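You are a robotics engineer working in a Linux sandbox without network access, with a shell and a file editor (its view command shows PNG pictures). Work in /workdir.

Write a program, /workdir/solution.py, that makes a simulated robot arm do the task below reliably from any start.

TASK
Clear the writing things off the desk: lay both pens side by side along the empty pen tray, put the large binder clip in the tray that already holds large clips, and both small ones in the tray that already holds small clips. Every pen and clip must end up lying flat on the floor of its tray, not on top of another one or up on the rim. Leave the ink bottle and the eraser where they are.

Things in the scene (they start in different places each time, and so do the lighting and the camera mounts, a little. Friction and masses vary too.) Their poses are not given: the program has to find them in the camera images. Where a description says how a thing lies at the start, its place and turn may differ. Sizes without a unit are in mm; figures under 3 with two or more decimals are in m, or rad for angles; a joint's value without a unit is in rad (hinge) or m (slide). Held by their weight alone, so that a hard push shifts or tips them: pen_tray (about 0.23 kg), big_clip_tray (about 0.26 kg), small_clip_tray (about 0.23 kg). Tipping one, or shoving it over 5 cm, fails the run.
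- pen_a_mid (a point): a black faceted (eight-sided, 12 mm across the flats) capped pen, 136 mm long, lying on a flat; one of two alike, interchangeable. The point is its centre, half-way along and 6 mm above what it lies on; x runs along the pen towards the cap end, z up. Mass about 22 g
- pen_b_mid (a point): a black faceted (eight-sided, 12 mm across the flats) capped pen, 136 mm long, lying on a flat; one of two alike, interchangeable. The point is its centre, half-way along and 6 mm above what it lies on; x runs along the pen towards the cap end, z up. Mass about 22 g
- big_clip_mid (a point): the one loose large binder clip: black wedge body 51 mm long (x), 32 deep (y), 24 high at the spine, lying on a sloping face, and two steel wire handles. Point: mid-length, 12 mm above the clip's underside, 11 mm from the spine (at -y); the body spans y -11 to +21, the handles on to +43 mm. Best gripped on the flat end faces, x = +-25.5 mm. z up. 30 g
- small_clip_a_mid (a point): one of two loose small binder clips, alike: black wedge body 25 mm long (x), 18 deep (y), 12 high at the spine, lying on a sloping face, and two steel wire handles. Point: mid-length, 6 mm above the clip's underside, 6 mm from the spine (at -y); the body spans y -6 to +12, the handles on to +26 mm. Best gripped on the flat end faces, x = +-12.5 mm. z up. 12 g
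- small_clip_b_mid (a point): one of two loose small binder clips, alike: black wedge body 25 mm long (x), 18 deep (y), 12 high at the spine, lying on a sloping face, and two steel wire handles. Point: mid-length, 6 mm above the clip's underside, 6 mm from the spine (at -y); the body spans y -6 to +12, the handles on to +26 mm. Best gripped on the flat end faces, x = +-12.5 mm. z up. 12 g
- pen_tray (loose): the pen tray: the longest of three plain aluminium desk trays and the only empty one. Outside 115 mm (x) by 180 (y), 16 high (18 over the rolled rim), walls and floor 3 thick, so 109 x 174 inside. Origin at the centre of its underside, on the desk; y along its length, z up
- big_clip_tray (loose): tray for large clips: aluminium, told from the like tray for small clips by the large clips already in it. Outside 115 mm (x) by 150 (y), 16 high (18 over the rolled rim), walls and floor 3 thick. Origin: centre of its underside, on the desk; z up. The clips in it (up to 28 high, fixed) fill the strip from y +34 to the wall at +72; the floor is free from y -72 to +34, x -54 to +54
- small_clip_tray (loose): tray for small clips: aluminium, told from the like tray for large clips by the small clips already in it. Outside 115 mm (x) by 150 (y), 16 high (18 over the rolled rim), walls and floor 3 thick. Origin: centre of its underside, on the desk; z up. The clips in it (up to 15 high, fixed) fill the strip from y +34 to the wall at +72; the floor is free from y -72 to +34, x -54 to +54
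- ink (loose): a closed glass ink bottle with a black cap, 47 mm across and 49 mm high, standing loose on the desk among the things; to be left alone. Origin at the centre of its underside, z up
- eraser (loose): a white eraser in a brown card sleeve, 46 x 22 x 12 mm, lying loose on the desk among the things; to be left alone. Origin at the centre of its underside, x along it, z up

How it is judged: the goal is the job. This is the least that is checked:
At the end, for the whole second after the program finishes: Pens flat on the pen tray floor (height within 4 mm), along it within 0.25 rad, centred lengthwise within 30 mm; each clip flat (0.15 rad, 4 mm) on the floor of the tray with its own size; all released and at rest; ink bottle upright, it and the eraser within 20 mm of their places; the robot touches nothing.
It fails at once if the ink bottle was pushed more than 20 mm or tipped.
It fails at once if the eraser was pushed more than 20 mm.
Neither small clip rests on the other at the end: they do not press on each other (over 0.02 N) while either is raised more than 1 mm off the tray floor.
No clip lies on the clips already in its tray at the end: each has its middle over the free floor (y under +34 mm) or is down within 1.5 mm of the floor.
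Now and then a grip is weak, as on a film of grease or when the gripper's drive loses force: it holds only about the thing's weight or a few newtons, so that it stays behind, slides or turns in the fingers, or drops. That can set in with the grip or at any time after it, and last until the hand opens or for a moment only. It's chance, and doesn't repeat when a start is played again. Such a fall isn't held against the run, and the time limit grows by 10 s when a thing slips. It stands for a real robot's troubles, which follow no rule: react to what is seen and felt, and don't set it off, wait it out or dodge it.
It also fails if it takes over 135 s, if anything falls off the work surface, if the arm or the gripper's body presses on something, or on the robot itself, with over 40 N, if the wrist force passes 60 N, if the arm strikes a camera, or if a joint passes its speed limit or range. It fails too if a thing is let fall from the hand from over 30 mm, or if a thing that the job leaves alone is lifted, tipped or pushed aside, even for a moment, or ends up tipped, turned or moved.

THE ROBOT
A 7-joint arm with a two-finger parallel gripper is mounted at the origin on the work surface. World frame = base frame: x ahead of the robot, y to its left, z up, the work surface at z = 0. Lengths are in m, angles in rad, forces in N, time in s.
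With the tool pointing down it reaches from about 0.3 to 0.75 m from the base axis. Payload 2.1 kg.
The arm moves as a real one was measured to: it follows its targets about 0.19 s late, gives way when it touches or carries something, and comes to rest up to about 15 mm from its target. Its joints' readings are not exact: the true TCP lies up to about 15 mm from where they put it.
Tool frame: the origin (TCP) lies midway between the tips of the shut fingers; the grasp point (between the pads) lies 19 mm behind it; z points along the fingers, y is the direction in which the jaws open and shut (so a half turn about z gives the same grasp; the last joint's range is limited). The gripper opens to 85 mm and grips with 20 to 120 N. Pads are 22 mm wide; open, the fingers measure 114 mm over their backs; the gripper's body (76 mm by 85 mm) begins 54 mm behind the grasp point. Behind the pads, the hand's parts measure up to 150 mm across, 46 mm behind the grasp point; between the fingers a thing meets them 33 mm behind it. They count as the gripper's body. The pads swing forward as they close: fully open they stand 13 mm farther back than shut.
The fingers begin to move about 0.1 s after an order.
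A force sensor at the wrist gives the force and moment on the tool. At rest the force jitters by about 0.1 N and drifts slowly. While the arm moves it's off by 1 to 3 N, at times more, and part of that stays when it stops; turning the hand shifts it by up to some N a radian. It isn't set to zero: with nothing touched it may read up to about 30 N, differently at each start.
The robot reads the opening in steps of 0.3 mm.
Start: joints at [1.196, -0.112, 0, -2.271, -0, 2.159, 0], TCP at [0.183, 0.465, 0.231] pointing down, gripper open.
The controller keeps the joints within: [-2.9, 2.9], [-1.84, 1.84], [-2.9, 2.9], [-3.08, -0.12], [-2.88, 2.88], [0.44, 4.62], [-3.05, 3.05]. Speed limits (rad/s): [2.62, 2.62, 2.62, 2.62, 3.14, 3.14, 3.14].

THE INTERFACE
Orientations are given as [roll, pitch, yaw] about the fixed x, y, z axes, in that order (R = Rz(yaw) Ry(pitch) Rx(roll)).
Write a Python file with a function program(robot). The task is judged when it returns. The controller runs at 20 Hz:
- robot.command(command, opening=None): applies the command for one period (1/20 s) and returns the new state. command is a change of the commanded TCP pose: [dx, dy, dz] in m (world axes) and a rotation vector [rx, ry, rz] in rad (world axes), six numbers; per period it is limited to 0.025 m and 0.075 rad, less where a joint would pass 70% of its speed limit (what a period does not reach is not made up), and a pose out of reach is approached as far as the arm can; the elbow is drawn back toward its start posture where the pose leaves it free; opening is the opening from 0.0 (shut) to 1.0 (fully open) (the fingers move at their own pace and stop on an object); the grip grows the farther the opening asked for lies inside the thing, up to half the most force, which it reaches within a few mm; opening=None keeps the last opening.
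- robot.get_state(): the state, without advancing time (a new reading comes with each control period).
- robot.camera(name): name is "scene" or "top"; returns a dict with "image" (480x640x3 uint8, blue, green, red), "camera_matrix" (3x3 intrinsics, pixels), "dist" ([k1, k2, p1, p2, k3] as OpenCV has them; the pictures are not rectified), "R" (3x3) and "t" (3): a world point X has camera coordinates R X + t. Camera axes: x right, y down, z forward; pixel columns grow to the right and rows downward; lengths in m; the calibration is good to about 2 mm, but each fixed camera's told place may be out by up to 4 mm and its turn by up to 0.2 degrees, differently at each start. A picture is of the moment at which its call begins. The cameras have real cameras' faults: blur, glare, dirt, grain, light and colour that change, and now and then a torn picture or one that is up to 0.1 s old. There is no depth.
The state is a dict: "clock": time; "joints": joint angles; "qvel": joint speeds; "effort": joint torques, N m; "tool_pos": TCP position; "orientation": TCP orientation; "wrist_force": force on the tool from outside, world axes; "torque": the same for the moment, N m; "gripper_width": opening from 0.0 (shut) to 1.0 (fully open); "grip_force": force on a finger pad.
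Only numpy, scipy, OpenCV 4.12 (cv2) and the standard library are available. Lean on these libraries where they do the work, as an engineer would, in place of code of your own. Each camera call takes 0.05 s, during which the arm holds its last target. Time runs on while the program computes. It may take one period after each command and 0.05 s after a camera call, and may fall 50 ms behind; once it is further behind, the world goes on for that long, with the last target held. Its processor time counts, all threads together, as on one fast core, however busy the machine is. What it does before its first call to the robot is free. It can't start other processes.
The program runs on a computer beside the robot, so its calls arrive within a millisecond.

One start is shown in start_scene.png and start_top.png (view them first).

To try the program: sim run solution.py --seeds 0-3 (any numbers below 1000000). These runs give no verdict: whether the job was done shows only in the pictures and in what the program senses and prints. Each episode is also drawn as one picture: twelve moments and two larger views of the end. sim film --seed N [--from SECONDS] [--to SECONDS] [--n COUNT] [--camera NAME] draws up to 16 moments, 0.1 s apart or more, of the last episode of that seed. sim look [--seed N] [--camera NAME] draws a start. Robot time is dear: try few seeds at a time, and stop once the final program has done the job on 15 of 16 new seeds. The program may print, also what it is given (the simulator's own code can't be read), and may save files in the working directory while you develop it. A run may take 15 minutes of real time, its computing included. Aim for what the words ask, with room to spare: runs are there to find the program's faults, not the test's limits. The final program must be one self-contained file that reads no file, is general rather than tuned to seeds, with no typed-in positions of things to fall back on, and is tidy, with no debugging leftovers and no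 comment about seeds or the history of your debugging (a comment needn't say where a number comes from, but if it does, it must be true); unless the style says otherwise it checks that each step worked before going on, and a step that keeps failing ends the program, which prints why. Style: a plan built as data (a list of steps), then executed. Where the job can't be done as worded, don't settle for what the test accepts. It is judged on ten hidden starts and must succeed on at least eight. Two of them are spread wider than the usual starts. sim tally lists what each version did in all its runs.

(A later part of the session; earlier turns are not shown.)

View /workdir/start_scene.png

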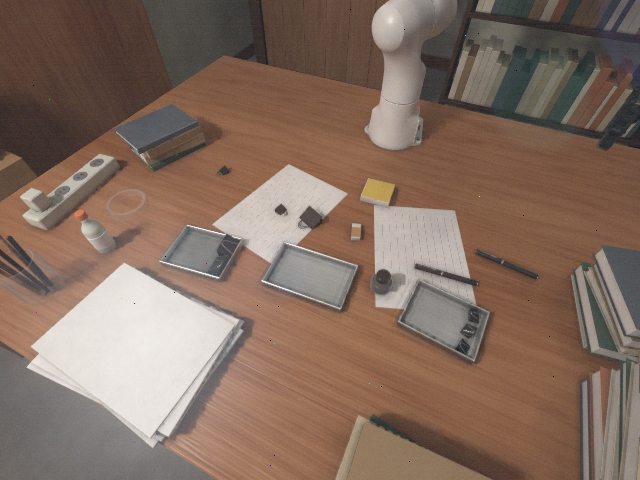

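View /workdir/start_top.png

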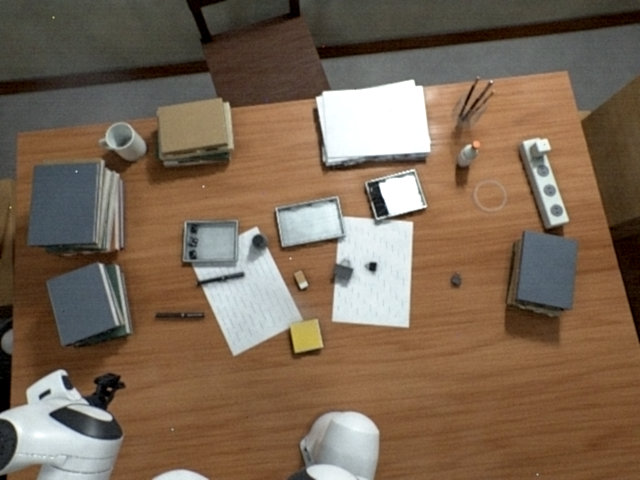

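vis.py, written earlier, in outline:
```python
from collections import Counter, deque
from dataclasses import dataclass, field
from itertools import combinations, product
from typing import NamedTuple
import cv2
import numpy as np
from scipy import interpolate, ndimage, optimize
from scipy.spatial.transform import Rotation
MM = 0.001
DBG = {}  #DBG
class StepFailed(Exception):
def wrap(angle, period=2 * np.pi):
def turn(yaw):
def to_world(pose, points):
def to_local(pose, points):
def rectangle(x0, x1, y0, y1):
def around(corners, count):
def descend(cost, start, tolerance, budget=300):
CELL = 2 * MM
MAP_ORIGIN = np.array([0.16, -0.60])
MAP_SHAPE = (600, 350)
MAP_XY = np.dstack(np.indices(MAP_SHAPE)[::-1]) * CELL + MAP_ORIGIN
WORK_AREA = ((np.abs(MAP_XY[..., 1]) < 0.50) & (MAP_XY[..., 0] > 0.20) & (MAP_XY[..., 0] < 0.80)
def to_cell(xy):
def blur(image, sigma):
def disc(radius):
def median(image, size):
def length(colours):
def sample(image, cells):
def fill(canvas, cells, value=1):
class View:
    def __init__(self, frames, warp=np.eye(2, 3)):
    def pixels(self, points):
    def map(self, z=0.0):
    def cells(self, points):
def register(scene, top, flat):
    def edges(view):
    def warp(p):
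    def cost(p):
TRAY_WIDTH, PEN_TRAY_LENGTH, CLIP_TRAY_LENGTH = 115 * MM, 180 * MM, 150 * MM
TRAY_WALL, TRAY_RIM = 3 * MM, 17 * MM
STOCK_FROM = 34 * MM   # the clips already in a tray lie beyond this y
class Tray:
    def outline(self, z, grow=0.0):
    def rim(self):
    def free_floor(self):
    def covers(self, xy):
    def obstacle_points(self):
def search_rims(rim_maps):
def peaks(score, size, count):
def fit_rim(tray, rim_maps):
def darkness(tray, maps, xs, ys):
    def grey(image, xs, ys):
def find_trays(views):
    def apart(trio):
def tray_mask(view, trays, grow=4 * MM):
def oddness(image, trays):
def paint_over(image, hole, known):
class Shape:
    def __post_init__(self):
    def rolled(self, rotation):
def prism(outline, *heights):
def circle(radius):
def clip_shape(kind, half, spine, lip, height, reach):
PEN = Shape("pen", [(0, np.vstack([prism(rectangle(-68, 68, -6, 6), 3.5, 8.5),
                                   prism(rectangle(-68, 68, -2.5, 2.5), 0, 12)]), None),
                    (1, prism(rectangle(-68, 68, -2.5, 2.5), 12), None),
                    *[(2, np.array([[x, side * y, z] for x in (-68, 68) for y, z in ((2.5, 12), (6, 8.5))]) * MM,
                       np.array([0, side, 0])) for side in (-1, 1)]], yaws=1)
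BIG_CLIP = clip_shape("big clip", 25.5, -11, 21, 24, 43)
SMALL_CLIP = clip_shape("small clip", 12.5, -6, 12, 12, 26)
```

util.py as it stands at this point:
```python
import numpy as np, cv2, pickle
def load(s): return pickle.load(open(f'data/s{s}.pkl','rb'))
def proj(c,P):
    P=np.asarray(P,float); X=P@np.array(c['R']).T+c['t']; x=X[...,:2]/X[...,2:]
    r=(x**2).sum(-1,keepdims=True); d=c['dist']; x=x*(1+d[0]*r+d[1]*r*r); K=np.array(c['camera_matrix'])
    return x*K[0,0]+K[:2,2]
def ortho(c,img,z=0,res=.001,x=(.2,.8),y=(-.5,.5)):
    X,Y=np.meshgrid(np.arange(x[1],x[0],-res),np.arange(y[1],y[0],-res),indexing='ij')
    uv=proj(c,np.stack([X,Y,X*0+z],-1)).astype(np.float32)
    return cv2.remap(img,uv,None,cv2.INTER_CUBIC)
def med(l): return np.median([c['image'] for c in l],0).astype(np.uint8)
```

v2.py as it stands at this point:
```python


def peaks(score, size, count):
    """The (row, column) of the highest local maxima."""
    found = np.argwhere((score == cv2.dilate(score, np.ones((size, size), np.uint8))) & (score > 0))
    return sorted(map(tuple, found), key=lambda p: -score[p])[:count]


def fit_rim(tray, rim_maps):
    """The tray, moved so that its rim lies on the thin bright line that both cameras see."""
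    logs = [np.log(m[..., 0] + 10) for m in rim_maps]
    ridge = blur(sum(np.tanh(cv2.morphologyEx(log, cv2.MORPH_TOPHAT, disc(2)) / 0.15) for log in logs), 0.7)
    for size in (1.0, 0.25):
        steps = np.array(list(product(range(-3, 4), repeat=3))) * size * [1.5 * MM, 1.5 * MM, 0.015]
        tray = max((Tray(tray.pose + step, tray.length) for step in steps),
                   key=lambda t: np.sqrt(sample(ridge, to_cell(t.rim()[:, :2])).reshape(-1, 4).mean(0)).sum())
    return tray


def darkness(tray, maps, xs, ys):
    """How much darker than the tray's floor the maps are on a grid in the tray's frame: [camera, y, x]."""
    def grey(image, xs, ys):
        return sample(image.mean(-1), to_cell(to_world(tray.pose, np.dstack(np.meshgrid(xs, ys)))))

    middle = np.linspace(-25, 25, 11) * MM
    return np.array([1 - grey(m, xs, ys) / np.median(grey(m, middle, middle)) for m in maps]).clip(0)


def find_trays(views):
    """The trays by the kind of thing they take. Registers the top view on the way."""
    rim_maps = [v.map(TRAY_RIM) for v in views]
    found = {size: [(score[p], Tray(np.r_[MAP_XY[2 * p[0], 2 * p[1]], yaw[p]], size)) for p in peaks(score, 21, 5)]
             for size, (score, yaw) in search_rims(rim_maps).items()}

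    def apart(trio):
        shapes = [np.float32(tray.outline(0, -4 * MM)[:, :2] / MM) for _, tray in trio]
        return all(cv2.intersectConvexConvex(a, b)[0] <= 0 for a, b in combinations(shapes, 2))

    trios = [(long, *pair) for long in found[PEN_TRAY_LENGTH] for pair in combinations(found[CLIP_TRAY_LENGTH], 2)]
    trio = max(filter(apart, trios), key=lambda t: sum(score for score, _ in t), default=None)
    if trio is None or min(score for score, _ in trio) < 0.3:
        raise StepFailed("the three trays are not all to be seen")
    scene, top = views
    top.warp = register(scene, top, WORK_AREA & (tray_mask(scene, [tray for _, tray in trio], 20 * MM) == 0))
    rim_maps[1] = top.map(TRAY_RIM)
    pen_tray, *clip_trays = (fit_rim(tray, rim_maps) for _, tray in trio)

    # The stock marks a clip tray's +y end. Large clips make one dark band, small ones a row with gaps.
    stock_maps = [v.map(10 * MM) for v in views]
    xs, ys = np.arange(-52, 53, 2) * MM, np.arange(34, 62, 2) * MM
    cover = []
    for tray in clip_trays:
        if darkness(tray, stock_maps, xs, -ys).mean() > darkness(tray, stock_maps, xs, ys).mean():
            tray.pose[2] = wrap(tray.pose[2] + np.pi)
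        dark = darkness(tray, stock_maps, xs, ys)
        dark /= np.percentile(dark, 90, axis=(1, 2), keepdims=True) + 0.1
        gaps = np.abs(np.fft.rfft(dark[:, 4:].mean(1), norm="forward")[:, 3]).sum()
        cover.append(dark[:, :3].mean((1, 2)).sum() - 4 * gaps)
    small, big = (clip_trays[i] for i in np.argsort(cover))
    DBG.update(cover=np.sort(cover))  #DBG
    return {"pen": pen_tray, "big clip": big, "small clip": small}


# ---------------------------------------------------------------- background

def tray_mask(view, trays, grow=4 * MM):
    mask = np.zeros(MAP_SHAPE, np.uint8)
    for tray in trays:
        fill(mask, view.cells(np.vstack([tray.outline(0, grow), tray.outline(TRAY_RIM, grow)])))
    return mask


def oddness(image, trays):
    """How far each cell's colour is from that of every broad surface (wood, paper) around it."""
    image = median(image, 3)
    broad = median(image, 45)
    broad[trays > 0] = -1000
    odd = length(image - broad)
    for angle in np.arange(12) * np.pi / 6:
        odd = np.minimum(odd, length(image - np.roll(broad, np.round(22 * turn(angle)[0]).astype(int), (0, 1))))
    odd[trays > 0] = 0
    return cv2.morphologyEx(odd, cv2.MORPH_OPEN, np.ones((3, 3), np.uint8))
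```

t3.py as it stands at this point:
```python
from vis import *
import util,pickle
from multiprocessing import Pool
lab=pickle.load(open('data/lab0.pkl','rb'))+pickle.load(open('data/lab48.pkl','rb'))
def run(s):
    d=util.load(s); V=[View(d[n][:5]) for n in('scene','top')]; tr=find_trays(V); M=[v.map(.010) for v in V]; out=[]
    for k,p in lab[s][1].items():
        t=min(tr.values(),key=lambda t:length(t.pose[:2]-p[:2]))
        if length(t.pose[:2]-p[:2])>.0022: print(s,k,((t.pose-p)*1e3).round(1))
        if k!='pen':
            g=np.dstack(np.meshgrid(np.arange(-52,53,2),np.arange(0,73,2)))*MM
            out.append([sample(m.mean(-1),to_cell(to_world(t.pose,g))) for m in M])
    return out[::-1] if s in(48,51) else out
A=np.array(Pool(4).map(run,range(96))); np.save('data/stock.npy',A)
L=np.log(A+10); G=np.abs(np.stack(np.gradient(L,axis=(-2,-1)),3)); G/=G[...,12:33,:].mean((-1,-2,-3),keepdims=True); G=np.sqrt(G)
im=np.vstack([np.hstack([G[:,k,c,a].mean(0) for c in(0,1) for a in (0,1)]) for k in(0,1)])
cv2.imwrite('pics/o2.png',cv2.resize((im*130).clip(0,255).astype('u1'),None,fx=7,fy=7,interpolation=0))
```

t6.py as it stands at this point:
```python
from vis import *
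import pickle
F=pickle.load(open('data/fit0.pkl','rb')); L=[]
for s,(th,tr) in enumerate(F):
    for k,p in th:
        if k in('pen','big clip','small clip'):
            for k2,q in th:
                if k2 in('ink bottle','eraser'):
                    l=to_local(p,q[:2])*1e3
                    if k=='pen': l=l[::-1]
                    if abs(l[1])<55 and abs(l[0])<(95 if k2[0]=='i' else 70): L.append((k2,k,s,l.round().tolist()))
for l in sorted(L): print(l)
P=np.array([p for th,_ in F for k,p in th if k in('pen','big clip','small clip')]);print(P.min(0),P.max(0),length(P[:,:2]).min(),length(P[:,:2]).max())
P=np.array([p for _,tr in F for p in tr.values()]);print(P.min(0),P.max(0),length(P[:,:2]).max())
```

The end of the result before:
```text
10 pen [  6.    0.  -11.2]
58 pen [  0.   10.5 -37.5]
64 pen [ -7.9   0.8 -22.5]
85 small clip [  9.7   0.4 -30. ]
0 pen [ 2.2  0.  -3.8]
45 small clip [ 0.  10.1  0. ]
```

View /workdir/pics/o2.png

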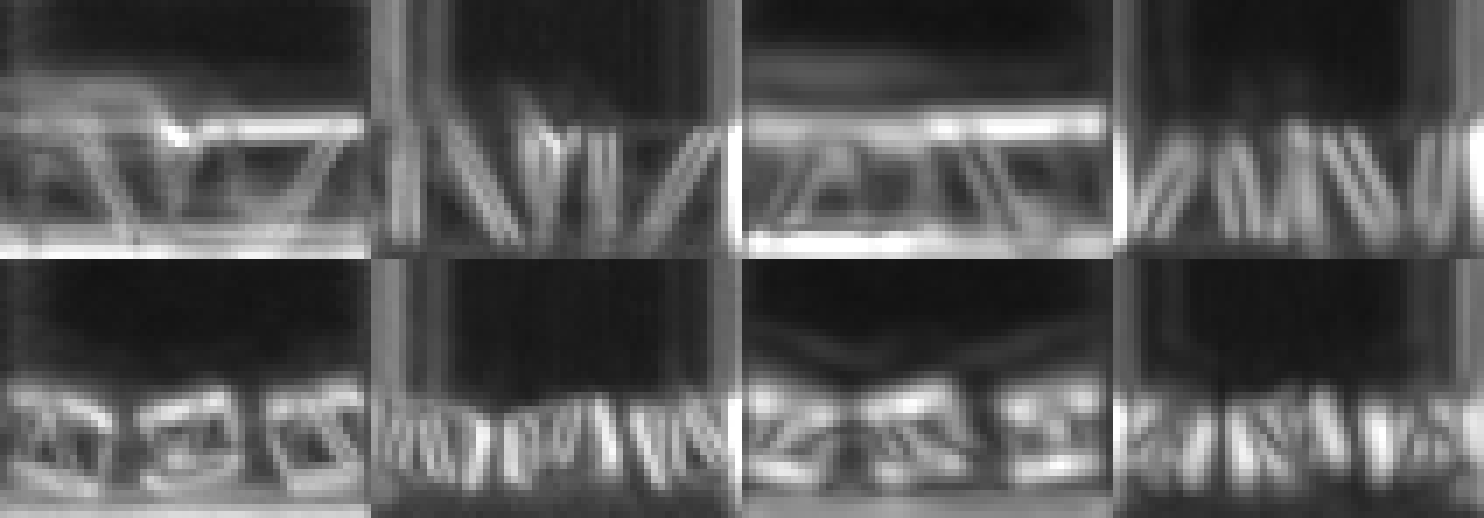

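```bash
cd /workdir; python3 - <<'E'
import numpy as np
from scipy import ndimage
A=np.load('data/stock.npy'); L=np.log(A+10)[...,3:-3]; gy,gx=np.gradient(L,axis=(-2,-1)); g=np.hypot(gx,gy)
busy=g[...,21:31,:].mean((-1,-2)); med=np.median(g[...,21:31,:],axis=(-1,-2))
F={'front/busy':np.abs(gy[...,8:20,:]).mean((-1,-2))/busy,
'line/busy':np.abs(gy[...,15:21,:].mean(-1)).max(-1)/busy,
'front/med':np.abs(gy[...,8:20,:]).mean((-1,-2))/med,
'front/gy':np.abs(gy[...,8:20,:]).mean((-1,-2))/np.abs(gy[...,21:31,:]).mean((-1,-2)),
'front19/gy':np.abs(gy[...,8:19,:]).mean((-1,-2))/np.abs(gy[...,22:31,:]).mean((-1,-2)),
'front/gx':np.abs(gy[...,8:20,:]).mean((-1,-2))/np.abs(gx[...,21:31,:]).mean((-1,-2))}
for k,f in F.items():
    d=np.log(f[:,0]/f[:,1]); t=d.sum(1); print(k,d.min(0).round(2),t.mean().round(2),t.std().round(2),np.sort(t)[:4].round(2),np.argsort(t)[:4])
E
cat > t9.py <<'E'
from vis import *
import util
r=[]
for s,k in ((10,'pen'),(58,'pen'),(64,'pen'),(85,'small clip'),(45,'small clip'),(90,'big clip')):
    d=util.load(s); V=[View(d[n][:5]) for n in('scene','top')]; tr=find_trays(V)
    g=np.dstack(np.meshgrid(np.arange(-75,75),np.arange(105,-105,-1)))*MM
    for v in V:
        im=cv2.remap(v.map(TRAY_RIM),to_cell(to_world(tr[k].pose,g)).astype('f'),None,1).astype('u1'); l=int(tr[k].length*500-1.5)
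        for a,b in product((19,131),(105-l,105+l)): cv2.circle(im,(a,b),2,(0,0,255),-1)
        r.append(im)
cv2.imwrite('pics/o2.png',np.hstack(r))
E
python3 t9.py
```

View /workdir/pics/o2.png

```text
front/busy [0.56 0.63] 3.41 0.86 [1.24 1.46 1.81 2.12] [51 48  3 89]
line/busy [-0.56 -0.  ] 1.93 0.98 [-0.39  0.03  0.21  0.28] [ 3 76 84 68]
front/med [0.78 0.63] 3.79 0.9 [1.41 2.24 2.39 2.4 ] [51 48  3 83]
front/gy [0.41 0.71] 3.64 0.89 [1.12 1.59 1.83 2.03] [51 48  3 89]
front19/gy [0.37 0.55] 4.2 1.13 [0.92 1.5  2.14 2.45] [51 48 89 17]
front/gx [0.74 0.44] 3.25 0.83 [1.4  1.46 1.92 2.03] [51 48  3 18]
```

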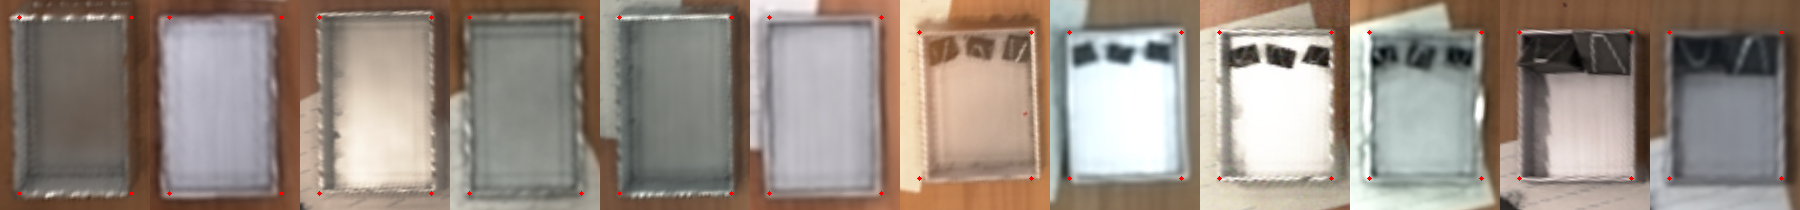

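```bash
cd /workdir; python3 - <<'E'
s=open('v2.py').read()
a=s.index('def darkness'); b=s.index('def find_trays')
s=s[:a]+'''def edge_strength(tray, image, y_from, y_to):
    """The size of the brightness steps over a band across the tray (y in mm)."""
    grid = np.dstack(np.meshgrid(np.arange(-46, 47, 2), np.arange(y_from, y_to + 1, 2))) * MM
    return np.hypot(*np.gradient(np.log(sample(image, to_cell(to_world(tray.pose, grid))) + 10))) + 1e-3


'''+s[b:]
a=s.index('    # The stock'); b=s.index('    small, big =')
s=s[:a]+'''    # The stock marks a clip tray's +y end. Large clips make one plain band with an edge in front of it;
    # small ones lie farther back, in a row full of edges.
    greys = [v.map(10 * MM).mean(-1) for v in views]
    cover = []
    for tray in clip_trays:
        if sum(edge_strength(tray, g, -56, -30).mean() - edge_strength(tray, g, 30, 56).mean() for g in greys) > 0:
            tray.pose[2] = wrap(tray.pose[2] + np.pi)
        cover.append(sum(np.log(edge_strength(tray, g, 16, 38).mean() / np.median(edge_strength(tray, g, 42, 60)))
                         for g in greys))
'''+s[b:]
open('v2.py','w').write(s)
E
cat v1.py v2.py v3.py > vis.py; OMP_NUM_THREADS=1 python3 t4.py 0 96 > t4.txt 2>&1; python3 - <<'E'
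import re,pickle,numpy as np
for l in open('t4.txt'):
    f={k:eval(v) for k,v in re.findall(r'(\w)(\[.*?\])',l)}; w=l.split()
    if float(w[3])<1.5 or f['p'][1]<2*f['p'][2] or f['s'][1]<1.7*f['s'][2] or f['e'][0]<1.5*f['e'][1]: print(l,end='')
lab=pickle.load(open('data/lab0.pkl','rb'))+pickle.load(open('data/lab48.pkl','rb')); F=pickle.load(open('data/fit0.pkl','rb'))
for s,(a,b) in enumerate(zip(lab,F)):
    for k,p in b[0]:
        if k!='eraser' and min(np.hypot(*(p-q)[:2]) for k2,q in a[0] if k2==k)>.004: print('changed',s,k)
    for k in b[1]:
        if abs(a[1][k]-b[1][k]).max()>.06: print('tray',s,k)
E
```

View /workdir/pics/o3.png

View /workdir/pics/o0.png

```text
15 n8 3.1s 4.43 p[0.96, 0.22, -0.0] b[0.99, 0.38, -0.21] i[0.57, 0.44, 0.2] e[3.69, 2.59] s[2.31, 1.69, 0.28]
16 n8 3.5s 3.36 p[1.3, 1.25, 1.21] b[1.63, 0.68, -0.04] i[0.92, 0.34, 0.09] e[3.61, 1.68] s[1.03, 0.89, 0.44]
17 n8 3.8s 2.54 p[1.21, 0.75, -0.01] b[1.06, 0.78, 0.1] i[1.18, 0.09, -0.01] e[2.62, 2.03] s[1.41, 1.4, 0.35]
21 n8 3.2s 5.26 p[1.25, 1.17, 0.01] b[2.99, 0.94, 0.01] i[1.02, 0.67, 0.09] e[2.23, 1.83] s[1.98, 0.99, 0.05]
22 n8 4.2s 4.07 p[0.82, 0.75, 0.04] b[1.54, 0.33, -0.0] i[0.47, 0.23, 0.02] e[3.62, 2.86] s[1.05, 0.99, 0.09]
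23 n8 2.9s 5.77 p[0.94, 0.48, -0.0] b[1.46, 0.65, -0.19] i[1.03, 0.28, 0.09] e[3.12, 2.38] s[1.99, 0.63, -0.0]
27 n8 4.0s 3.42 p[0.25, 0.08, -0.0] b[1.23, 0.68, -0.06] i[0.62, 0.27, 0.06] e[2.92, 2.91] s[0.92, 0.8, 0.05]
30 n8 4.2s 2.88 p[0.77, 0.5, 0.04] b[1.12, 0.35, 0.07] i[0.61, 0.51, 0.1] e[3.74, 2.2] s[2.26, 1.55, 0.93]
34 n8 4.0s 4.00 p[0.51, 0.5, -0.01] b[2.0, 0.61, -0.14] i[0.9, 0.79, 0.06] e[3.52, 2.89] s[1.51, 1.14, 0.27]
39 n8 3.6s 4.86 p[1.02, 0.6, -0.0] b[1.99, 0.65, 0.0] i[0.6, 0.27, 0.03] e[2.16, 1.65] s[2.49, 0.95, 0.01]
40 n8 4.0s 3.76 p[0.47, 0.46, -0.0] b[2.36, 0.34, -0.11] i[0.68, 0.29, 0.13] e[2.49, 2.22] s[1.1, 0.56, 0.26]
44 n8 4.1s 3.68 p[0.44, 0.3, 0.03] b[1.74, 0.51, -0.16] i[0.78, 0.57, 0.07] e[1.92, 1.86] s[1.91, 1.74, 0.35]
45 n8 3.7s 4.33 p[0.63, 0.33, -0.0] b[2.67, 0.12, 0.01] i[0.51, 0.46, -0.0] e[6.61, 1.97] s[2.31, 1.05, 0.97]
49 n8 4.4s 3.27 p[1.57, 1.02, 0.16] b[2.0, 1.14, 0.0] i[1.43, 0.59, -0.13] e[5.23, 1.79] s[1.68, 0.77, 0.55]
51 n8 4.6s 1.48 p[0.54, 0.23, 0.07] b[0.46, 0.13, 0.01] i[0.28, 0.22, 0.03] e[4.41, 2.4] s[1.52, 1.24, 0.22]
57 n8 4.1s 2.78 p[0.95, 0.47, -0.01] b[2.49, 0.25, 0.0] i[0.56, 0.24, 0.08] e[3.48, 2.62] s[1.04, 0.94, 0.05]
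60 n8 3.7s 3.06 p[1.06, 0.42, 0.01] b[1.26, 1.03, 0.01] i[1.68, 0.34, 0.09] e[2.73, 1.84] s[2.54, 1.31, 0.82]
62 n8 4.5s 3.28 p[1.08, 0.34, 0.19] b[1.93, 1.04, 0.0] i[1.3, 0.5, -0.01] e[2.99, 1.93] s[1.06, 0.42, 0.33]
69 n8 4.3s 3.09 p[0.61, 0.5, -0.01] b[1.24, 0.51, 0.01] i[0.73, 0.52, -0.02] e[3.11, 2.15] s[1.55, 0.97, 0.44]
72 n8 3.6s 3.88 p[1.1, 0.77, 0.04] b[1.72, 0.79, 0.13] i[1.07, 0.67, 0.08] e[1.82, 1.6] s[2.37, 1.09, 0.42]
73 n8 4.1s 3.00 p[1.0, 0.69, -0.01] b[0.74, 0.72, -0.19] i[1.08, 0.32, 0.03] e[3.83, 3.7] s[1.31, 0.27, 0.23]
80 n8 3.8s 4.20 p[0.83, 0.34, -0.01] b[1.77, 0.53, 0.0] i[0.59, 0.33, -0.04] e[4.06, 1.94] s[0.81, 0.58, 0.4]
81 n8 3.3s 4.78 p[1.76, 0.45, -0.01] b[1.55, 0.66, -0.2] i[0.49, 0.34, -0.01] e[2.04, 1.67] s[2.21, 1.37, 0.0]
83 n8 3.5s 2.73 p[0.95, 0.16, -0.01] b[0.61, 0.35, -0.0] i[1.14, 0.24, 0.03] e[2.27, 1.85] s[1.92, 1.19, 0.06]
85 n8 3.7s 6.38 p[0.4, 0.33, -0.0] b[1.52, 0.45, 0.02] i[0.76, 0.32, 0.09] e[3.65, 2.66] s[1.4, 0.49, 0.23]
90 n8 4.1s 3.56 p[0.77, 0.45, 0.38] b[0.71, 0.51, -0.06] i[1.53, 0.19, 0.11] e[3.13, 1.46] s[2.43, 1.12, 0.37]
91 n8 4.0s 3.13 p[0.54, 0.41, 0.0] b[0.98, 0.65, -0.13] i[1.02, 0.34, 0.06] e[4.12, 2.91] s[1.68, 0.99, 0.34]
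92 n8 3.3s 2.63 p[1.1, 1.0, -0.02] b[1.43, 0.53, 0.0] i[0.76, 0.44, -0.13] e[2.68, 2.01] s[1.11, 1.04, -0.03]
94 n8 3.7s 2.67 p[0.86, 0.26, 0.15] b[1.33, 0.38, -0.17] i[0.62, 0.46, 0.09] e[4.41, 1.61] s[1.68, 0.98, 0.41]
changed 20 small clip
tray 48 big clip
tray 48 small clip
tray 51 big clip
tray 51 small clip
changed 73 small clip
changed 83 pen
changed 94 pen
```

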